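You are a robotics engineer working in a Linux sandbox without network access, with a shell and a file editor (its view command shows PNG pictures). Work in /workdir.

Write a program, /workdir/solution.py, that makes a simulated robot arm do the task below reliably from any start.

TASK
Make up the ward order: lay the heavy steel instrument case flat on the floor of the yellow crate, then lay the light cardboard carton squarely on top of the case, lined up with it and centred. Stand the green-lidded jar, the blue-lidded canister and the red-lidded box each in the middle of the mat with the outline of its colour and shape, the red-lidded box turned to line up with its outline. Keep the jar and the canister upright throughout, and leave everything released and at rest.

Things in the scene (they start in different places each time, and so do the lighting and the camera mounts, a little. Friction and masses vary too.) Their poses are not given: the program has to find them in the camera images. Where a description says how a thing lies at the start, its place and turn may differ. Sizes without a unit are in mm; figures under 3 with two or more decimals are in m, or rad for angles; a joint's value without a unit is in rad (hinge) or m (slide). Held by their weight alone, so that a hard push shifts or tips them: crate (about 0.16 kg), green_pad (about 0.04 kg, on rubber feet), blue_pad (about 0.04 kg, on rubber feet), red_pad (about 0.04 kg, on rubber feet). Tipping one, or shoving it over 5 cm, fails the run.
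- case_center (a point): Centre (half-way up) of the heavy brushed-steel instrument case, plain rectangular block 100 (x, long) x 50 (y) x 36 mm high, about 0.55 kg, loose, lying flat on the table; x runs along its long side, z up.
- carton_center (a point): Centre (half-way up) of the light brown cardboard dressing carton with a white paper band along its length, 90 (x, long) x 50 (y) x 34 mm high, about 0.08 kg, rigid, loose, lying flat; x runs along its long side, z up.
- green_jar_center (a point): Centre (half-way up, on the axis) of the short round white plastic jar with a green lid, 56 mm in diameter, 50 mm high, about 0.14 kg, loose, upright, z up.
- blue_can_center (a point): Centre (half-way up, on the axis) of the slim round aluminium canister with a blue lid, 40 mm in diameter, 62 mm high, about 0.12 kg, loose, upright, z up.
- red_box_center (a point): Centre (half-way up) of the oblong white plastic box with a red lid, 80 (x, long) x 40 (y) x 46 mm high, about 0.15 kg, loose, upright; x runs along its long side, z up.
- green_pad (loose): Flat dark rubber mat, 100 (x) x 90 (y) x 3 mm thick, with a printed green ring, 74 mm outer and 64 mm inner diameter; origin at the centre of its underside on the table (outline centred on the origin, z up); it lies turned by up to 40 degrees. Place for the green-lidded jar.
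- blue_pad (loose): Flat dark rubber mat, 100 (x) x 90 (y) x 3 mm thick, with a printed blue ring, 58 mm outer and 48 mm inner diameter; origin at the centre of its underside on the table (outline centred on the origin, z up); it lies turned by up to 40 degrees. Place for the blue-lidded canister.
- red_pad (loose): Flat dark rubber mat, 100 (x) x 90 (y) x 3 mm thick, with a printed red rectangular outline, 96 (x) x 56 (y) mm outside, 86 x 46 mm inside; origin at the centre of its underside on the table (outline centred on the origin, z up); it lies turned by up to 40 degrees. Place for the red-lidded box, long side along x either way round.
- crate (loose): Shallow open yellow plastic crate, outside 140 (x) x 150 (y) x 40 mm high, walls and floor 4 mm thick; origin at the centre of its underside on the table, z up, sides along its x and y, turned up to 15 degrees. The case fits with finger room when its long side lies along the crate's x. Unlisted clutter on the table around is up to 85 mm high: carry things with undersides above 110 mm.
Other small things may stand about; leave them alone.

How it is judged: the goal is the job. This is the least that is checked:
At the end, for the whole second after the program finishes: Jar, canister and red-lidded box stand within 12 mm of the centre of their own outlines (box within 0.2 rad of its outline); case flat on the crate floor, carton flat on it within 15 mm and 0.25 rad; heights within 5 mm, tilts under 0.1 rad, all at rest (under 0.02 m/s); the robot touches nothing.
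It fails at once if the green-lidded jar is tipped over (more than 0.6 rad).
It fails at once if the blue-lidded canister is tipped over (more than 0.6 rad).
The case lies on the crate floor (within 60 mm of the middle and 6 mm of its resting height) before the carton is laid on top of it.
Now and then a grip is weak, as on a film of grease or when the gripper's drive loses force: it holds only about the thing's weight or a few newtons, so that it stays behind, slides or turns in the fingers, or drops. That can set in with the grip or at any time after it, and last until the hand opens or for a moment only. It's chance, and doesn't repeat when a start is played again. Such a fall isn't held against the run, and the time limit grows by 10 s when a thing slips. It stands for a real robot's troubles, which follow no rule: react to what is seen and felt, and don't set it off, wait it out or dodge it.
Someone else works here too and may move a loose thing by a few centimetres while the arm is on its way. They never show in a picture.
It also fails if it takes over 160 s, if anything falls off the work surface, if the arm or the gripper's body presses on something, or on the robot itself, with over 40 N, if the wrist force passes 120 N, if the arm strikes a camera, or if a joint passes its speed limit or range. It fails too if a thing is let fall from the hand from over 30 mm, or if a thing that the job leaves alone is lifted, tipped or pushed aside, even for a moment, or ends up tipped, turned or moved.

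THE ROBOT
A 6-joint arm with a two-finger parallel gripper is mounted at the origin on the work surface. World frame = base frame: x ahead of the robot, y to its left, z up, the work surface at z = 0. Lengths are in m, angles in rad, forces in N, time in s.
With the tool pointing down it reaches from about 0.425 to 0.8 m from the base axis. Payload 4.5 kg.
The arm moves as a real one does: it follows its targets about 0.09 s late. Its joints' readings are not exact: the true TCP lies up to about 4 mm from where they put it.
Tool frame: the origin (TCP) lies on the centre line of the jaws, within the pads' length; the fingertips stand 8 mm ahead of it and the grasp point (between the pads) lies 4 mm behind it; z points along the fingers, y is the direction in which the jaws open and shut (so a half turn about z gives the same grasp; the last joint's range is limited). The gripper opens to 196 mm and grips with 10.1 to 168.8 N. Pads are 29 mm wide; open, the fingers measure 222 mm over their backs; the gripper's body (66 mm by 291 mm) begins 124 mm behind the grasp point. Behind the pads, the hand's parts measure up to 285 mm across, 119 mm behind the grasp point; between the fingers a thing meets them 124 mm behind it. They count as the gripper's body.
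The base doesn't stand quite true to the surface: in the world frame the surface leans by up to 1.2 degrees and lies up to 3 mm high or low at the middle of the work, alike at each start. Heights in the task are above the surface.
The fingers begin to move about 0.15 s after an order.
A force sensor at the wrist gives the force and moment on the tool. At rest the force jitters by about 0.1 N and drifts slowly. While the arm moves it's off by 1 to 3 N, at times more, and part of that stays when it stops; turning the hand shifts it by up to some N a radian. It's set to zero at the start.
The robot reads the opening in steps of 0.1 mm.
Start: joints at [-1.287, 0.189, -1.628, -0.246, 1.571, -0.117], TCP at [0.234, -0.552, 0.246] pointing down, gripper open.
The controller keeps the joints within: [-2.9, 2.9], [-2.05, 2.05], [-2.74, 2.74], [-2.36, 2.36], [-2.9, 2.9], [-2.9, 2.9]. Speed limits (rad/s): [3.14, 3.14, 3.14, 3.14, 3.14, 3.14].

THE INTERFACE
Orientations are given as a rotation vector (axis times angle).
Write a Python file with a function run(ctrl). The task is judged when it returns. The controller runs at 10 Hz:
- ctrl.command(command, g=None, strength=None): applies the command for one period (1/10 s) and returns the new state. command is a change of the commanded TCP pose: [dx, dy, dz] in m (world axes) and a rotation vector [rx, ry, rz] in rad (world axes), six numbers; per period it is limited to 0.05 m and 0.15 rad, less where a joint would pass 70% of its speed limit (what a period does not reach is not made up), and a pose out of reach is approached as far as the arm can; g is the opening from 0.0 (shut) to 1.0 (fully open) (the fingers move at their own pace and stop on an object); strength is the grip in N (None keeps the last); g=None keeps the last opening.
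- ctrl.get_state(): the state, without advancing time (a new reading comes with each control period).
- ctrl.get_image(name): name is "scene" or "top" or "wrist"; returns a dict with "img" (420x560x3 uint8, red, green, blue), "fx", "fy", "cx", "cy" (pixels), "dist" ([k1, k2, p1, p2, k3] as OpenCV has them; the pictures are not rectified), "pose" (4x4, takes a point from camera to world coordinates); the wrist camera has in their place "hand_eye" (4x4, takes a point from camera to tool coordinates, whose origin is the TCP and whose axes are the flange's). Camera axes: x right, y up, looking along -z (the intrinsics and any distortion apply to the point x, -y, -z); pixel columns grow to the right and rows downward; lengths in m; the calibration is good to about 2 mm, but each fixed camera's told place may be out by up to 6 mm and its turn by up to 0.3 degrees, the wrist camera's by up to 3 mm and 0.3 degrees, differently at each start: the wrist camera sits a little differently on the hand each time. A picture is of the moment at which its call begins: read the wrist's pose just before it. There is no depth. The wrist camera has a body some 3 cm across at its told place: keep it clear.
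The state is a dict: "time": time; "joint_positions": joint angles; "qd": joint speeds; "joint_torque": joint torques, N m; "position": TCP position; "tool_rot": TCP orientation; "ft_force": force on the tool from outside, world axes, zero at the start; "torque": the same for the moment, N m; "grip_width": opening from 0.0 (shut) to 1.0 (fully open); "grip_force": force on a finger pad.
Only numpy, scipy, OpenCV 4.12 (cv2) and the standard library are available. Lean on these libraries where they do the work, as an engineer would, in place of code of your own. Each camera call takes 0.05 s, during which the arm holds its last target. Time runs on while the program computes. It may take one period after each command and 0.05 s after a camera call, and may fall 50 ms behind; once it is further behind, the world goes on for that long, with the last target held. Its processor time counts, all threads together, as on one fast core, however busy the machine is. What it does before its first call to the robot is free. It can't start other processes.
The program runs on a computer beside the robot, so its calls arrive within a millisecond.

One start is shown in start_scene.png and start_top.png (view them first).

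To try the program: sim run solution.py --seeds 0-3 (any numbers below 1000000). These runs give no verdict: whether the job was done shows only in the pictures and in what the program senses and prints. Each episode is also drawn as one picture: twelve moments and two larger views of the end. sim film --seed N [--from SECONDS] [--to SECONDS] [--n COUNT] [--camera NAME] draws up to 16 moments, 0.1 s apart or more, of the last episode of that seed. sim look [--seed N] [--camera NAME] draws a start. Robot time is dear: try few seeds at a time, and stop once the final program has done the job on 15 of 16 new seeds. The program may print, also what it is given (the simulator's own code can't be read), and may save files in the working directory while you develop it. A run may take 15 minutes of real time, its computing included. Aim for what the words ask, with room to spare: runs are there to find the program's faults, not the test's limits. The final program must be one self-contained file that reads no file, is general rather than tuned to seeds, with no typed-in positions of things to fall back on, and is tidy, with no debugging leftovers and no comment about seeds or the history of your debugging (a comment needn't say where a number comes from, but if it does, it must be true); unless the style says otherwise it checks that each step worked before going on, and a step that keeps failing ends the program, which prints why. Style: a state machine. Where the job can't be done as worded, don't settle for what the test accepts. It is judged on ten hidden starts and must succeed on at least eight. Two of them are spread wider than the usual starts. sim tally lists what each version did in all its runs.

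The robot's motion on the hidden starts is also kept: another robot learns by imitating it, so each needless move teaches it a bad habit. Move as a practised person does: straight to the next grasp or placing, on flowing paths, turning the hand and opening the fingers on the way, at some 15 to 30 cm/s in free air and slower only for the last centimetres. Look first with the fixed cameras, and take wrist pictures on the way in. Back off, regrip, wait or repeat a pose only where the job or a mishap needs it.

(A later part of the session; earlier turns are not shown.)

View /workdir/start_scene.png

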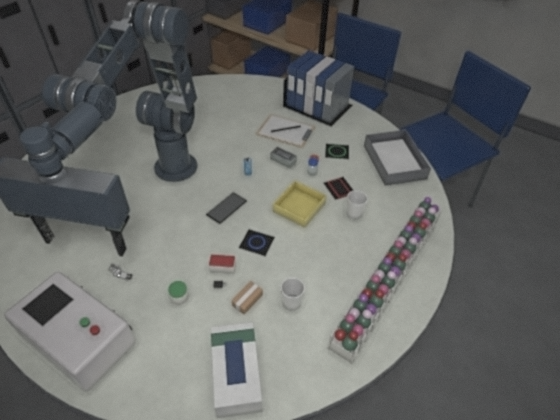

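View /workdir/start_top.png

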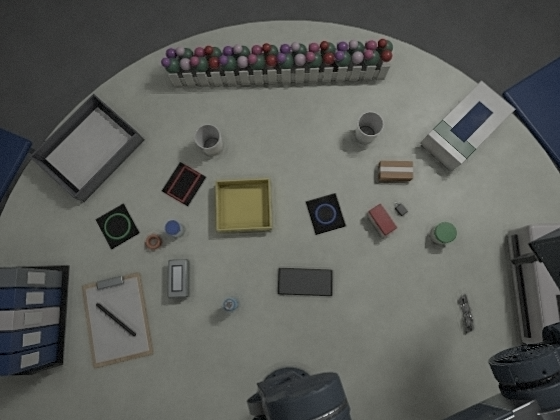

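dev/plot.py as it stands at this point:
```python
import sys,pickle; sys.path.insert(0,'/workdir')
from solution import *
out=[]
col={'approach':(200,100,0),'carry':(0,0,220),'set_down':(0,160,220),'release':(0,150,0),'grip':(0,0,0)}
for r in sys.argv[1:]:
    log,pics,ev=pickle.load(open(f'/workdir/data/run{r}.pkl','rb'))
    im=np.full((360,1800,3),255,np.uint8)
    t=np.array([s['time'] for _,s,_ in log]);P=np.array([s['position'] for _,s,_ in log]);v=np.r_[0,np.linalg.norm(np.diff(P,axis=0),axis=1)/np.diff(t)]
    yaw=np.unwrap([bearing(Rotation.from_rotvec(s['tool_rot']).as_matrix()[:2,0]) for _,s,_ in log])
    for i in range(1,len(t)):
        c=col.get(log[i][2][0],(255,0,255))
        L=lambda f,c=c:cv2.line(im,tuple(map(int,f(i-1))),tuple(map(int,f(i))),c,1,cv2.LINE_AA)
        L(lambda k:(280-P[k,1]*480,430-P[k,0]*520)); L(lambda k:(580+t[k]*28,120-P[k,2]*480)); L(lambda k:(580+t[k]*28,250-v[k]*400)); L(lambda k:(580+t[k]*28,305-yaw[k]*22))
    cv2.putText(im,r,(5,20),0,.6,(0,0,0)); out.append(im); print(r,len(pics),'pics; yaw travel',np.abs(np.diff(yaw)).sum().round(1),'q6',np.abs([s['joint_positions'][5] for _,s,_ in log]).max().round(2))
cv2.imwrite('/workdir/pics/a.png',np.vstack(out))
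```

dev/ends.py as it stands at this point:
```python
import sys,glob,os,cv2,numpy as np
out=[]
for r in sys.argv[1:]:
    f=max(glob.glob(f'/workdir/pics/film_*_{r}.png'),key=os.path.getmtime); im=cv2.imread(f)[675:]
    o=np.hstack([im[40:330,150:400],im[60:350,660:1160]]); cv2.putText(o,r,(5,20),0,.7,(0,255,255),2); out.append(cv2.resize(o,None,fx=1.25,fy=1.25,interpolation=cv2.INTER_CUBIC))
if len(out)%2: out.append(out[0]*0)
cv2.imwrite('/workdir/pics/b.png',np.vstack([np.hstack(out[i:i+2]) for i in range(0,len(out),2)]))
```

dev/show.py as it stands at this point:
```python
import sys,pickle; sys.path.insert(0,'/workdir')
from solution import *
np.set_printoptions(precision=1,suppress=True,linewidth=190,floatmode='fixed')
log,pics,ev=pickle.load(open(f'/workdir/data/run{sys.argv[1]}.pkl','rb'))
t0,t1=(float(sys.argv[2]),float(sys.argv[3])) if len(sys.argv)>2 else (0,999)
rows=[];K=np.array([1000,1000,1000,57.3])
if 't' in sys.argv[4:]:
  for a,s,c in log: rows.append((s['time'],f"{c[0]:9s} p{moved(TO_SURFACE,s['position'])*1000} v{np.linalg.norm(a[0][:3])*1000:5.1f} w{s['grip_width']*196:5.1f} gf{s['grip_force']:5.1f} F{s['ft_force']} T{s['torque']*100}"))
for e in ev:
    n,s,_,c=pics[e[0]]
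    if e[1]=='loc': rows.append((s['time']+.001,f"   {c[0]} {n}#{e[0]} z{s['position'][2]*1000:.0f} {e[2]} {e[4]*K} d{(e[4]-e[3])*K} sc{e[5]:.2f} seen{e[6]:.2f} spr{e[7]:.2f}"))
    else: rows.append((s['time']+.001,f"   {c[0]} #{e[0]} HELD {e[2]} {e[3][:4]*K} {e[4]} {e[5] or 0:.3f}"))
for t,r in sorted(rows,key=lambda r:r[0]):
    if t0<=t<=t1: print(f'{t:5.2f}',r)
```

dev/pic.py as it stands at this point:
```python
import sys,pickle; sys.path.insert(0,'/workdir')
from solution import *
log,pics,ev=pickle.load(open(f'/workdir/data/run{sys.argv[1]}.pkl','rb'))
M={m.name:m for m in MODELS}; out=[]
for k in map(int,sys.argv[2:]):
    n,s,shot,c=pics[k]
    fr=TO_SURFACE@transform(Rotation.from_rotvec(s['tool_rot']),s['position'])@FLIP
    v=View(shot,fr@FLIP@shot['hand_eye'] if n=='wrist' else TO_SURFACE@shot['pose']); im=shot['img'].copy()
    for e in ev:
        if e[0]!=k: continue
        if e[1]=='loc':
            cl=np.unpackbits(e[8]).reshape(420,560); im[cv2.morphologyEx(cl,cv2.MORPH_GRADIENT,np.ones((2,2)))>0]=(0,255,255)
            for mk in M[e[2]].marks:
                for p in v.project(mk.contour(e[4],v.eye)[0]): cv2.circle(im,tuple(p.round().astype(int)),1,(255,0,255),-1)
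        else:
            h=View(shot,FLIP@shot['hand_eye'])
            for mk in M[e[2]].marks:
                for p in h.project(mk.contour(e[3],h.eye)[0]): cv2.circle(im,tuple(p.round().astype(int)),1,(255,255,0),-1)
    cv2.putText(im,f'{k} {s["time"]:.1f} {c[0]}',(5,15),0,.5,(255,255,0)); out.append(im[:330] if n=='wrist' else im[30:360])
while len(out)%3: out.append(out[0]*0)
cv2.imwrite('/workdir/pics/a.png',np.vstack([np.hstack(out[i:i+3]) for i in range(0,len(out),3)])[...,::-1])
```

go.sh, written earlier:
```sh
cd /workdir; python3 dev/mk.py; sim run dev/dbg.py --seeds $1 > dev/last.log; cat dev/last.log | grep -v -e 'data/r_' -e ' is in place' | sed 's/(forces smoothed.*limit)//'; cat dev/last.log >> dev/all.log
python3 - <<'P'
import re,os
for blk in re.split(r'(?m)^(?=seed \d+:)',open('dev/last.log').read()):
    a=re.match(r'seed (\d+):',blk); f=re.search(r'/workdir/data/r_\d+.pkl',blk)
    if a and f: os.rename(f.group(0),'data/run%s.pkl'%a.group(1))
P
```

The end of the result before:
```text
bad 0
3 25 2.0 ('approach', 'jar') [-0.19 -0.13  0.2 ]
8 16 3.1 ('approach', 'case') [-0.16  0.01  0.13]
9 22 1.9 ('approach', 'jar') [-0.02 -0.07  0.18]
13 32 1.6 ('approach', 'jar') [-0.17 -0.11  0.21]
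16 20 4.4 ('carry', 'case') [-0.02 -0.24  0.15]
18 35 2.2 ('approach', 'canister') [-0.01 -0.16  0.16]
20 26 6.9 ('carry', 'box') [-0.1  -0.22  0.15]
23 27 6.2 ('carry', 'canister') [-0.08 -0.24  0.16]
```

```bash
cd /workdir; cat >> dev/inj.py <<'E'
_cg=choose_grasp
def choose_grasp(model,pose,home,room,from_yaw):
    g=_cg(model,pose,home,room,from_yaw)
    if model in (BOX,CARTON) and g.span<model.size[0]:
        y=min((g.yaw+np.pi/2,g.yaw-np.pi/2),key=lambda y:abs(y-bearing(pose))); h=Grasp(y,0.0,model.size[0],0.008)
        if crowding(room,h.hand_pose(model,pose),h.span+.016)<1: return h
    return g
E
INJ=jar,case:1 bash dev/go.sh 26,28 | grep -v drawn; python3 dev/plot.py 26 28; python3 dev/ends.py 26 28; for i in 26 28; do python3 dev/show.py $i | grep -e release -e find| cut -c1-130; done
```

View /workdir/pics/a.png

View /workdir/pics/b.png

```text
seed 26: ran (38.82 s, 0.42 s of it while the program computed)
  peaks : {'wrist_N': 31.31, 'joint_speed': 0.43}
  printed:
    INJECT
      9.5 s  the grip on the jar is weak
    INJECT
     24.7 s  the grip on the case is weak
     37.4 s  the order is made up
seed 28: ran (40.08 s, 1.18 s of it while the program computed)
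  peaks : {'wrist_N': 31.16, 'joint_speed': 0.54}
  printed:
    INJECT
     10.1 s  the grip on the case is weak
     18.4 s  the grip on the carton is weak
    INJECT
     31.6 s  the grip on the jar is weak
     38.6 s  the order is made up
2 run
26 52 pics; yaw travel 6.3 q6 1.69
28 50 pics; yaw travel 6.6 q6 1.79
 7.27    release wrist#11 z82 box [ 366.5 -254.3    3.0   29.8] d[-0.8  1.3  0.0  0.4] sc0.84 seen1.00 spr0.37
 7.27    release wrist#11 z82 red mat [ 367.1 -254.5   -0.0   29.2] d[ 0.3  0.5 -0.0 -0.2] sc0.99 seen0.33 spr0.41
14.97    release wrist#21 z80 jar [ 657.3 -149.7    3.0   -0.0] d[-0.2  0.7  0.0  0.0] sc0.92 seen1.00 spr0.22
14.97    release wrist#21 z80 green mat [ 657.2 -149.3   -0.0  -21.9] d[0.4 0.7 0.0 0.0] sc1.00 seen0.24 spr0.53
21.47    release wrist#29 z89 canister [441.9 263.1   3.0  10.0] d[-1.0  1.2  0.0  0.0] sc0.86 seen1.00 spr0.23
21.47    release wrist#29 z89 blue mat [442.4 262.5  -0.0  -9.8] d[ 0.1  0.9 -0.0 -0.1] sc1.00 seen0.36 spr0.28
30.62    release wrist#40 z77 case [ 559.0   50.9    4.0 -175.7] d[-1.2 -0.0 -0.0 -0.5] sc0.87 seen0.93 spr0.23
30.62    release wrist#40 z77 crate [557.8  51.4  -0.0   5.1] d[-1.6  0.3  0.0  0.1] sc1.00 seen0.56 spr0.32
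36.97    release wrist#49 z91 carton [561.5  41.7  40.0   4.4] d[-1.5 -1.0  0.0  0.1] sc0.88 seen1.00 spr0.30
36.97    release wrist#49 z91 case [ 560.4   62.5    4.0 -175.4] d[-2.0 19.7 -0.0  0.2] sc0.39 seen0.43 spr0.66
 6.90    release wrist#10 z82 box [ 378.5 -239.9    3.0   -2.9] d[ 0.1 -0.1 -0.0  0.1] sc1.00 seen1.00 spr0.25
 6.90    release wrist#10 z82 red mat [ 378.5 -239.7   -0.0   -3.1] d[ 0.1 -0.4 -0.0 -0.1] sc0.99 seen0.31 spr0.48
16.05    release wrist#21 z75 case [604.7  34.6   4.0 -14.6] d[ 0.4 -0.5 -0.0  0.3] sc0.89 seen0.93 spr0.23
16.05    release wrist#21 z75 crate [603.9  35.4  -0.0 -14.3] d[ 0.1  0.0 -0.0  0.0] sc1.00 seen0.58 spr0.32
22.85    release wrist#29 z92 carton [603.1  32.0  40.0 -16.4] d[ 0.7 -0.2 -0.0 -0.4] sc0.95 seen1.00 spr0.26
22.85    release wrist#29 z92 case [626.8   5.8   4.0 -15.0] d[ 24.7 -26.4  -0.0   0.5] sc0.26 seen0.54 spr0.65
29.10    release wrist#36 z89 canister [379.9 222.1   3.0  -0.0] d[-0.9  0.4 -0.0 -0.0] sc0.96 seen1.00 spr0.21
29.10    release wrist#36 z89 blue mat [379.8 221.9  -0.0  36.1] d[-0.6  0.1 -0.0 -0.0] sc1.00 seen0.25 spr0.47
38.15    release wrist#47 z83 jar [ 555.3 -229.1    3.0   -0.0] d[-0.2  0.3  0.0  0.0] sc0.94 seen1.00 spr0.22
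38.15    release wrist#47 z83 green mat [ 555.4 -229.3   -0.0  -17.5] d[ 0.2 -0.1 -0.0  0.0] sc1.00 seen0.31 spr0.33
```

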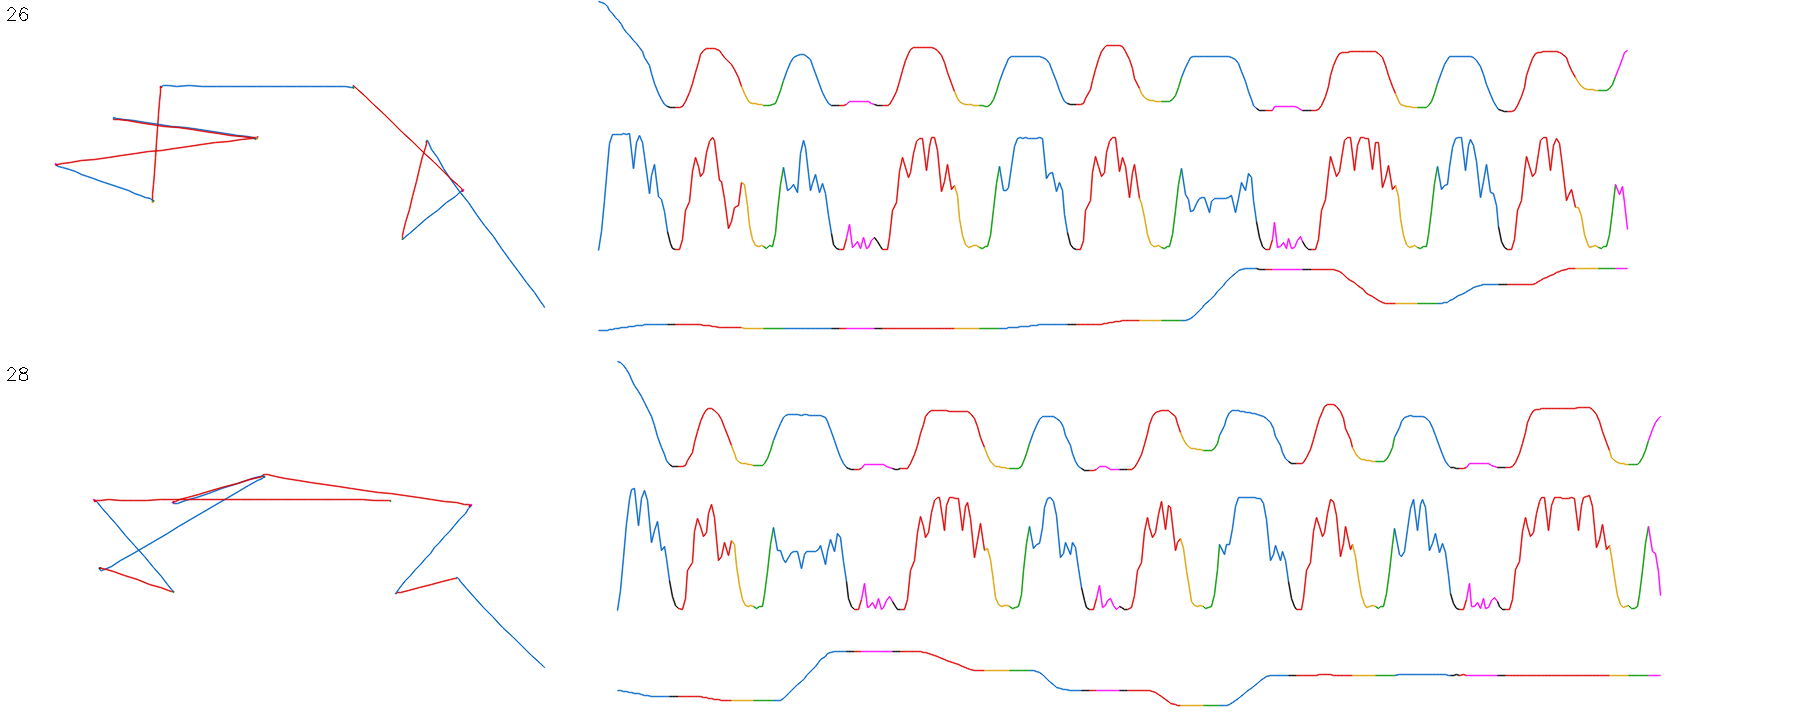

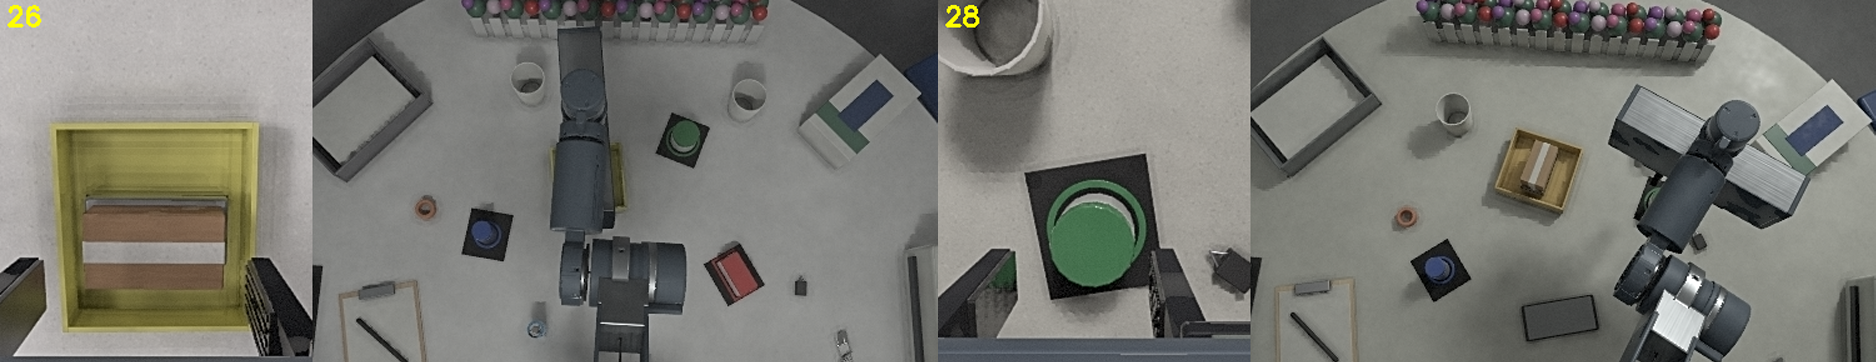

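```bash
cd /workdir; python3 dev/show.py 26 30 38 | cut -c1-140; python3 dev/show.py 26 3.5 6.2 t | cut -c1-130; python3 dev/pic.py 26 40 44 45 46 47 48 49
```

View /workdir/pics/a.png

```text
30.62    release wrist#40 z77 case [ 559.0   50.9    4.0 -175.7] d[-1.2 -0.0 -0.0 -0.5] sc0.87 seen0.93 spr0.23
30.62    release wrist#40 z77 crate [557.8  51.4  -0.0   5.1] d[-1.6  0.3  0.0  0.1] sc1.00 seen0.56 spr0.32
31.47    approach wrist#41 z132 carton [598.9 347.6  -0.0 -37.3] d[-0.3  0.3 -0.0  0.4] sc0.61 seen1.00 spr0.28
32.02    approach wrist#42 z124 carton [597.5 347.1  -0.0 -37.6] d[-1.4 -0.5 -0.0 -0.3] sc0.66 seen1.00 spr0.28
32.37    approach wrist#43 z74 carton [597.3 344.8  -0.0 -38.4] d[-0.2 -2.3 -0.0 -0.7] sc0.93 seen1.00 spr0.26
33.47    carry #45 HELD carton [ -3.0   0.5 -18.6 -90.4] sag 0.0 False ref 0.96 0.000
34.52    carry #46 HELD carton [ -3.0   0.5 -18.6 -90.4] sag 0.0 False ref 0.96 0.000
34.52    carry wrist#46 z142 case [ 559.0   50.9    4.0 -175.7] d[0.0 0.0 0.0 0.0] sc0.00 seen0.00 sprinf
34.52    carry wrist#46 z142 crate [557.8  51.4  -0.0   5.1] d[0.0 0.0 0.0 0.0] sc0.00 seen0.00 sprinf
35.07    carry #47 HELD carton [ -3.0   0.5 -18.6 -90.4] sag 0.0 False ref 0.96 0.000
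35.07    carry wrist#47 z138 case [ 525.7   95.9    4.0 -175.5] d[-33.3  45.0  -0.0   0.1] sc0.31 seen0.61 spr0.55
35.07    carry wrist#47 z138 crate [561.2  43.4  -0.0   5.2] d[ 3.4 -8.0  0.0  0.2] sc1.00 seen0.36 spr0.56
35.42    carry #48 HELD carton [ -3.0   0.5 -18.6 -90.4] sag 0.0 False ref 0.96 0.000
35.42    carry wrist#48 z104 case [ 536.2  101.2    4.0 -175.2] d[-26.2  58.4   0.0   0.5] sc0.49 seen1.00 spr0.40
35.42    carry wrist#48 z104 crate [562.0  47.4  -0.0   5.1] d[ 0.8  4.0 -0.0 -0.2] sc1.00 seen0.45 spr0.38
36.97    release wrist#49 z91 carton [561.5  41.7  40.0   4.4] d[-1.5 -1.0  0.0  0.1] sc0.88 seen1.00 spr0.30
36.97    release wrist#49 z91 case [ 560.4   62.5    4.0 -175.4] d[-2.0 19.7 -0.0  0.2] sc0.39 seen0.43 spr0.66
37.47    inspect scene#51 z146 jar [ 651.7 -148.7    3.0   -0.0] d[-5.6  0.9 -0.0  0.0] sc0.96 seen1.00 spr0.21
37.47    inspect scene#51 z146 green mat [ 650.5 -148.1   -0.0  -21.2] d[-6.7  1.1 -0.0  0.7] sc1.00 seen0.39 spr0.30
37.47    inspect scene#51 z146 canister [436.6 263.6   3.0  10.0] d[-5.3  0.5 -0.0  0.0] sc0.94 seen1.00 spr0.22
37.47    inspect scene#51 z146 blue mat [437.0 263.2  -0.0  -8.5] d[-5.3  0.6 -0.0  1.3] sc1.00 seen0.43 spr0.26
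37.47    inspect scene#51 z146 box [ 361.1 -254.8    3.0   30.9] d[-5.4 -0.6  0.0  1.0] sc0.97 seen1.00 spr0.26
37.47    inspect scene#51 z146 red mat [ 362.2 -253.5   -0.0   30.2] d[-5.0  0.9 -0.0  0.9] sc1.00 seen0.32 spr0.36
 3.57 carry     p[ 554.3 -306.1   22.6] v  2.6 w 79.8 gf 20.0 F[ 0.8  0.3 -1.2] T[ -6.0 -12.8  -2.0]
 3.67 carry     p[ 553.0 -305.2   24.7] v  7.7 w 79.8 gf 20.0 F[-0.9  1.1 -4.3] T[ 5.9  2.1 -1.4]
 3.77 carry     p[ 553.1 -305.4   34.6] v 15.3 w 79.8 gf 20.0 F[ 0.4  1.0 -4.6] T[ 0.4 -3.3 -1.1]
 3.77    carry #7 HELD box [ -0.6   0.5 -22.6  89.5] sag 0.0 False ref 0.94 0.000
 3.77    carry wrist#7 z38 red mat [ 370.7 -254.2   -0.0   30.2] d[0.0 0.0 0.0 0.0] sc0.00 seen0.00 sprinf
 3.92 carry     p[ 553.5 -305.9   52.7] v 20.4 w 79.8 gf 20.0 F[-0.6  0.6 -4.6] T[ 4.6  0.1 -1.9]
 4.02 carry     p[ 553.4 -306.0   72.3] v 23.0 w 79.8 gf 20.0 F[ 1.5 -0.1 -2.8] T[-1.4 -5.7 -0.4]
 4.12 carry     p[ 553.4 -306.2   95.4] v 21.4 w 79.8 gf 20.0 F[ 1.0 -0.3 -1.8] T[ -2.7 -11.2  -0.8]
 4.22 carry     p[ 550.3 -305.1  116.0] v 18.5 w 79.8 gf 20.0 F[ 1.6  0.4 -1.1] T[ -3.1 -16.7  -2.2]
 4.32 carry     p[ 541.8 -302.9  132.2] v 18.6 w 79.8 gf 20.0 F[ 2.1 -1.8  0.8] T[ -7.1 -25.2   0.4]
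 4.42 carry     p[ 525.3 -298.5  141.4] v 23.2 w 79.8 gf 20.0 F[ 2.2 -1.4  1.1] T[ -9.3 -26.5  -0.8]
 4.52 carry     p[ 502.0 -291.7  144.3] v 27.0 w 79.8 gf 20.0 F[ 0.6 -1.1 -0.1] T[ -2.2 -11.0  -0.8]
 4.62 carry     p[ 475.7 -284.4  145.0] v 28.0 w 79.8 gf 20.0 F[ 0.0 -0.1 -1.3] T[ 0.2 -4.2 -1.2]
 4.72 carry     p[ 448.6 -276.9  145.0] v 28.4 w 79.8 gf 20.0 F[-1.5 -0.3 -1.3] T[-0.6 -2.7 -1.5]
 4.82 carry     p[ 422.1 -269.5  144.3] v 25.9 w 79.8 gf 20.0 F[-0.2  0.1 -1.2] T[ 0.8  1.0 -1.4]
 4.82    carry #8 HELD box [ -0.6   0.5 -22.6  89.5] sag 0.0 False ref 0.94 0.000
 4.82    carry wrist#8 z149 red mat [ 364.2 -250.2   -0.0   29.7] d[-6.5  4.0  0.0 -0.6] sc0.85 seen0.14 spr1.03
 4.97 carry     p[ 397.4 -262.8  140.8] v 20.9 w 79.8 gf 20.0 F[ 1.8 -0.9  0.3] T[-10.3 -29.1  -0.5]
 5.07 carry     p[ 382.3 -258.5  133.8] v 14.0 w 79.8 gf 20.0 F[-1.4  0.6 -1.9] T[ 7.3 12.9 -2.0]
 5.17 carry     p[ 373.6 -255.9  124.8] v  8.8 w 79.8 gf 20.0 F[-0.7  1.7 -2.2] T[11.5 14.0 -1.9]
 5.17    carry #9 HELD box [ -0.6   0.5 -22.6  89.5] sag 0.0 False ref 0.94 0.000
 5.17    carry wrist#9 z130 red mat [ 366.2 -254.4   -0.0   29.5] d[-4.5 -0.3 -0.0 -0.7] sc1.00 seen0.47 spr0.31
 5.32 carry     p[ 370.8 -255.4  117.1] v  7.1 w 79.8 gf 20.0 F[ 0.2 -0.3 -0.7] T[-0.4 -4.4  0.4]
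 5.42 carry     p[ 370.3 -255.6  109.9] v  8.7 w 79.8 gf 20.0 F[ 0.0  0.3 -0.7] T[ 1.1 -3.2 -1.4]
 5.52 carry     p[ 369.4 -255.8   99.4] v 15.1 w 79.8 gf 20.0 F[-0.1  0.0  0.7] T[-0.3 -6.3 -1.5]
 5.52    carry #10 HELD box [ -0.6   0.5 -22.6  89.5] sag 0.0 False ref 0.94 0.000
 5.52    carry wrist#10 z104 red mat [ 366.8 -254.9   -0.0   29.5] d[ 0.6 -0.5 -0.0 -0.0] sc1.00 seen0.44 spr0.34
 5.67 carry     p[ 368.0 -255.9   82.6] v 18.4 w 79.8 gf 20.0 F[0.1 0.3 1.0] T[-1.7 -8.4 -2.9]
 5.77 carry     p[ 367.4 -256.1   65.8] v 17.5 w 79.8 gf 20.0 F[ 0.8  0.3 -2.1] T[ 2.6 -1.8 -1.9]
 5.87 set_down  p[ 366.7 -255.8   49.5] v 12.1 w 79.8 gf 20.0 F[-0.7  0.0 -1.9] T[ 3.6  2.7 -0.3]
 5.97 set_down  p[ 366.6 -255.8   38.4] v  7.1 w 79.8 gf 20.0 F[-0.7  0.2 -2.4] T[ 2.8 -0.3 -0.0]
 6.07 set_down  p[ 366.8 -255.9   32.2] v  3.0 w 79.8 gf 20.0 F[-0.4 -0.2 -3.0] T[ 2.3 -1.5 -1.7]
 6.17 set_down  p[ 366.9 -256.0   29.6] v  1.2 w 79.8 gf 20.0 F[-0.1  0.5 -2.1] T[ 2.7 -1.6 -1.2]
```

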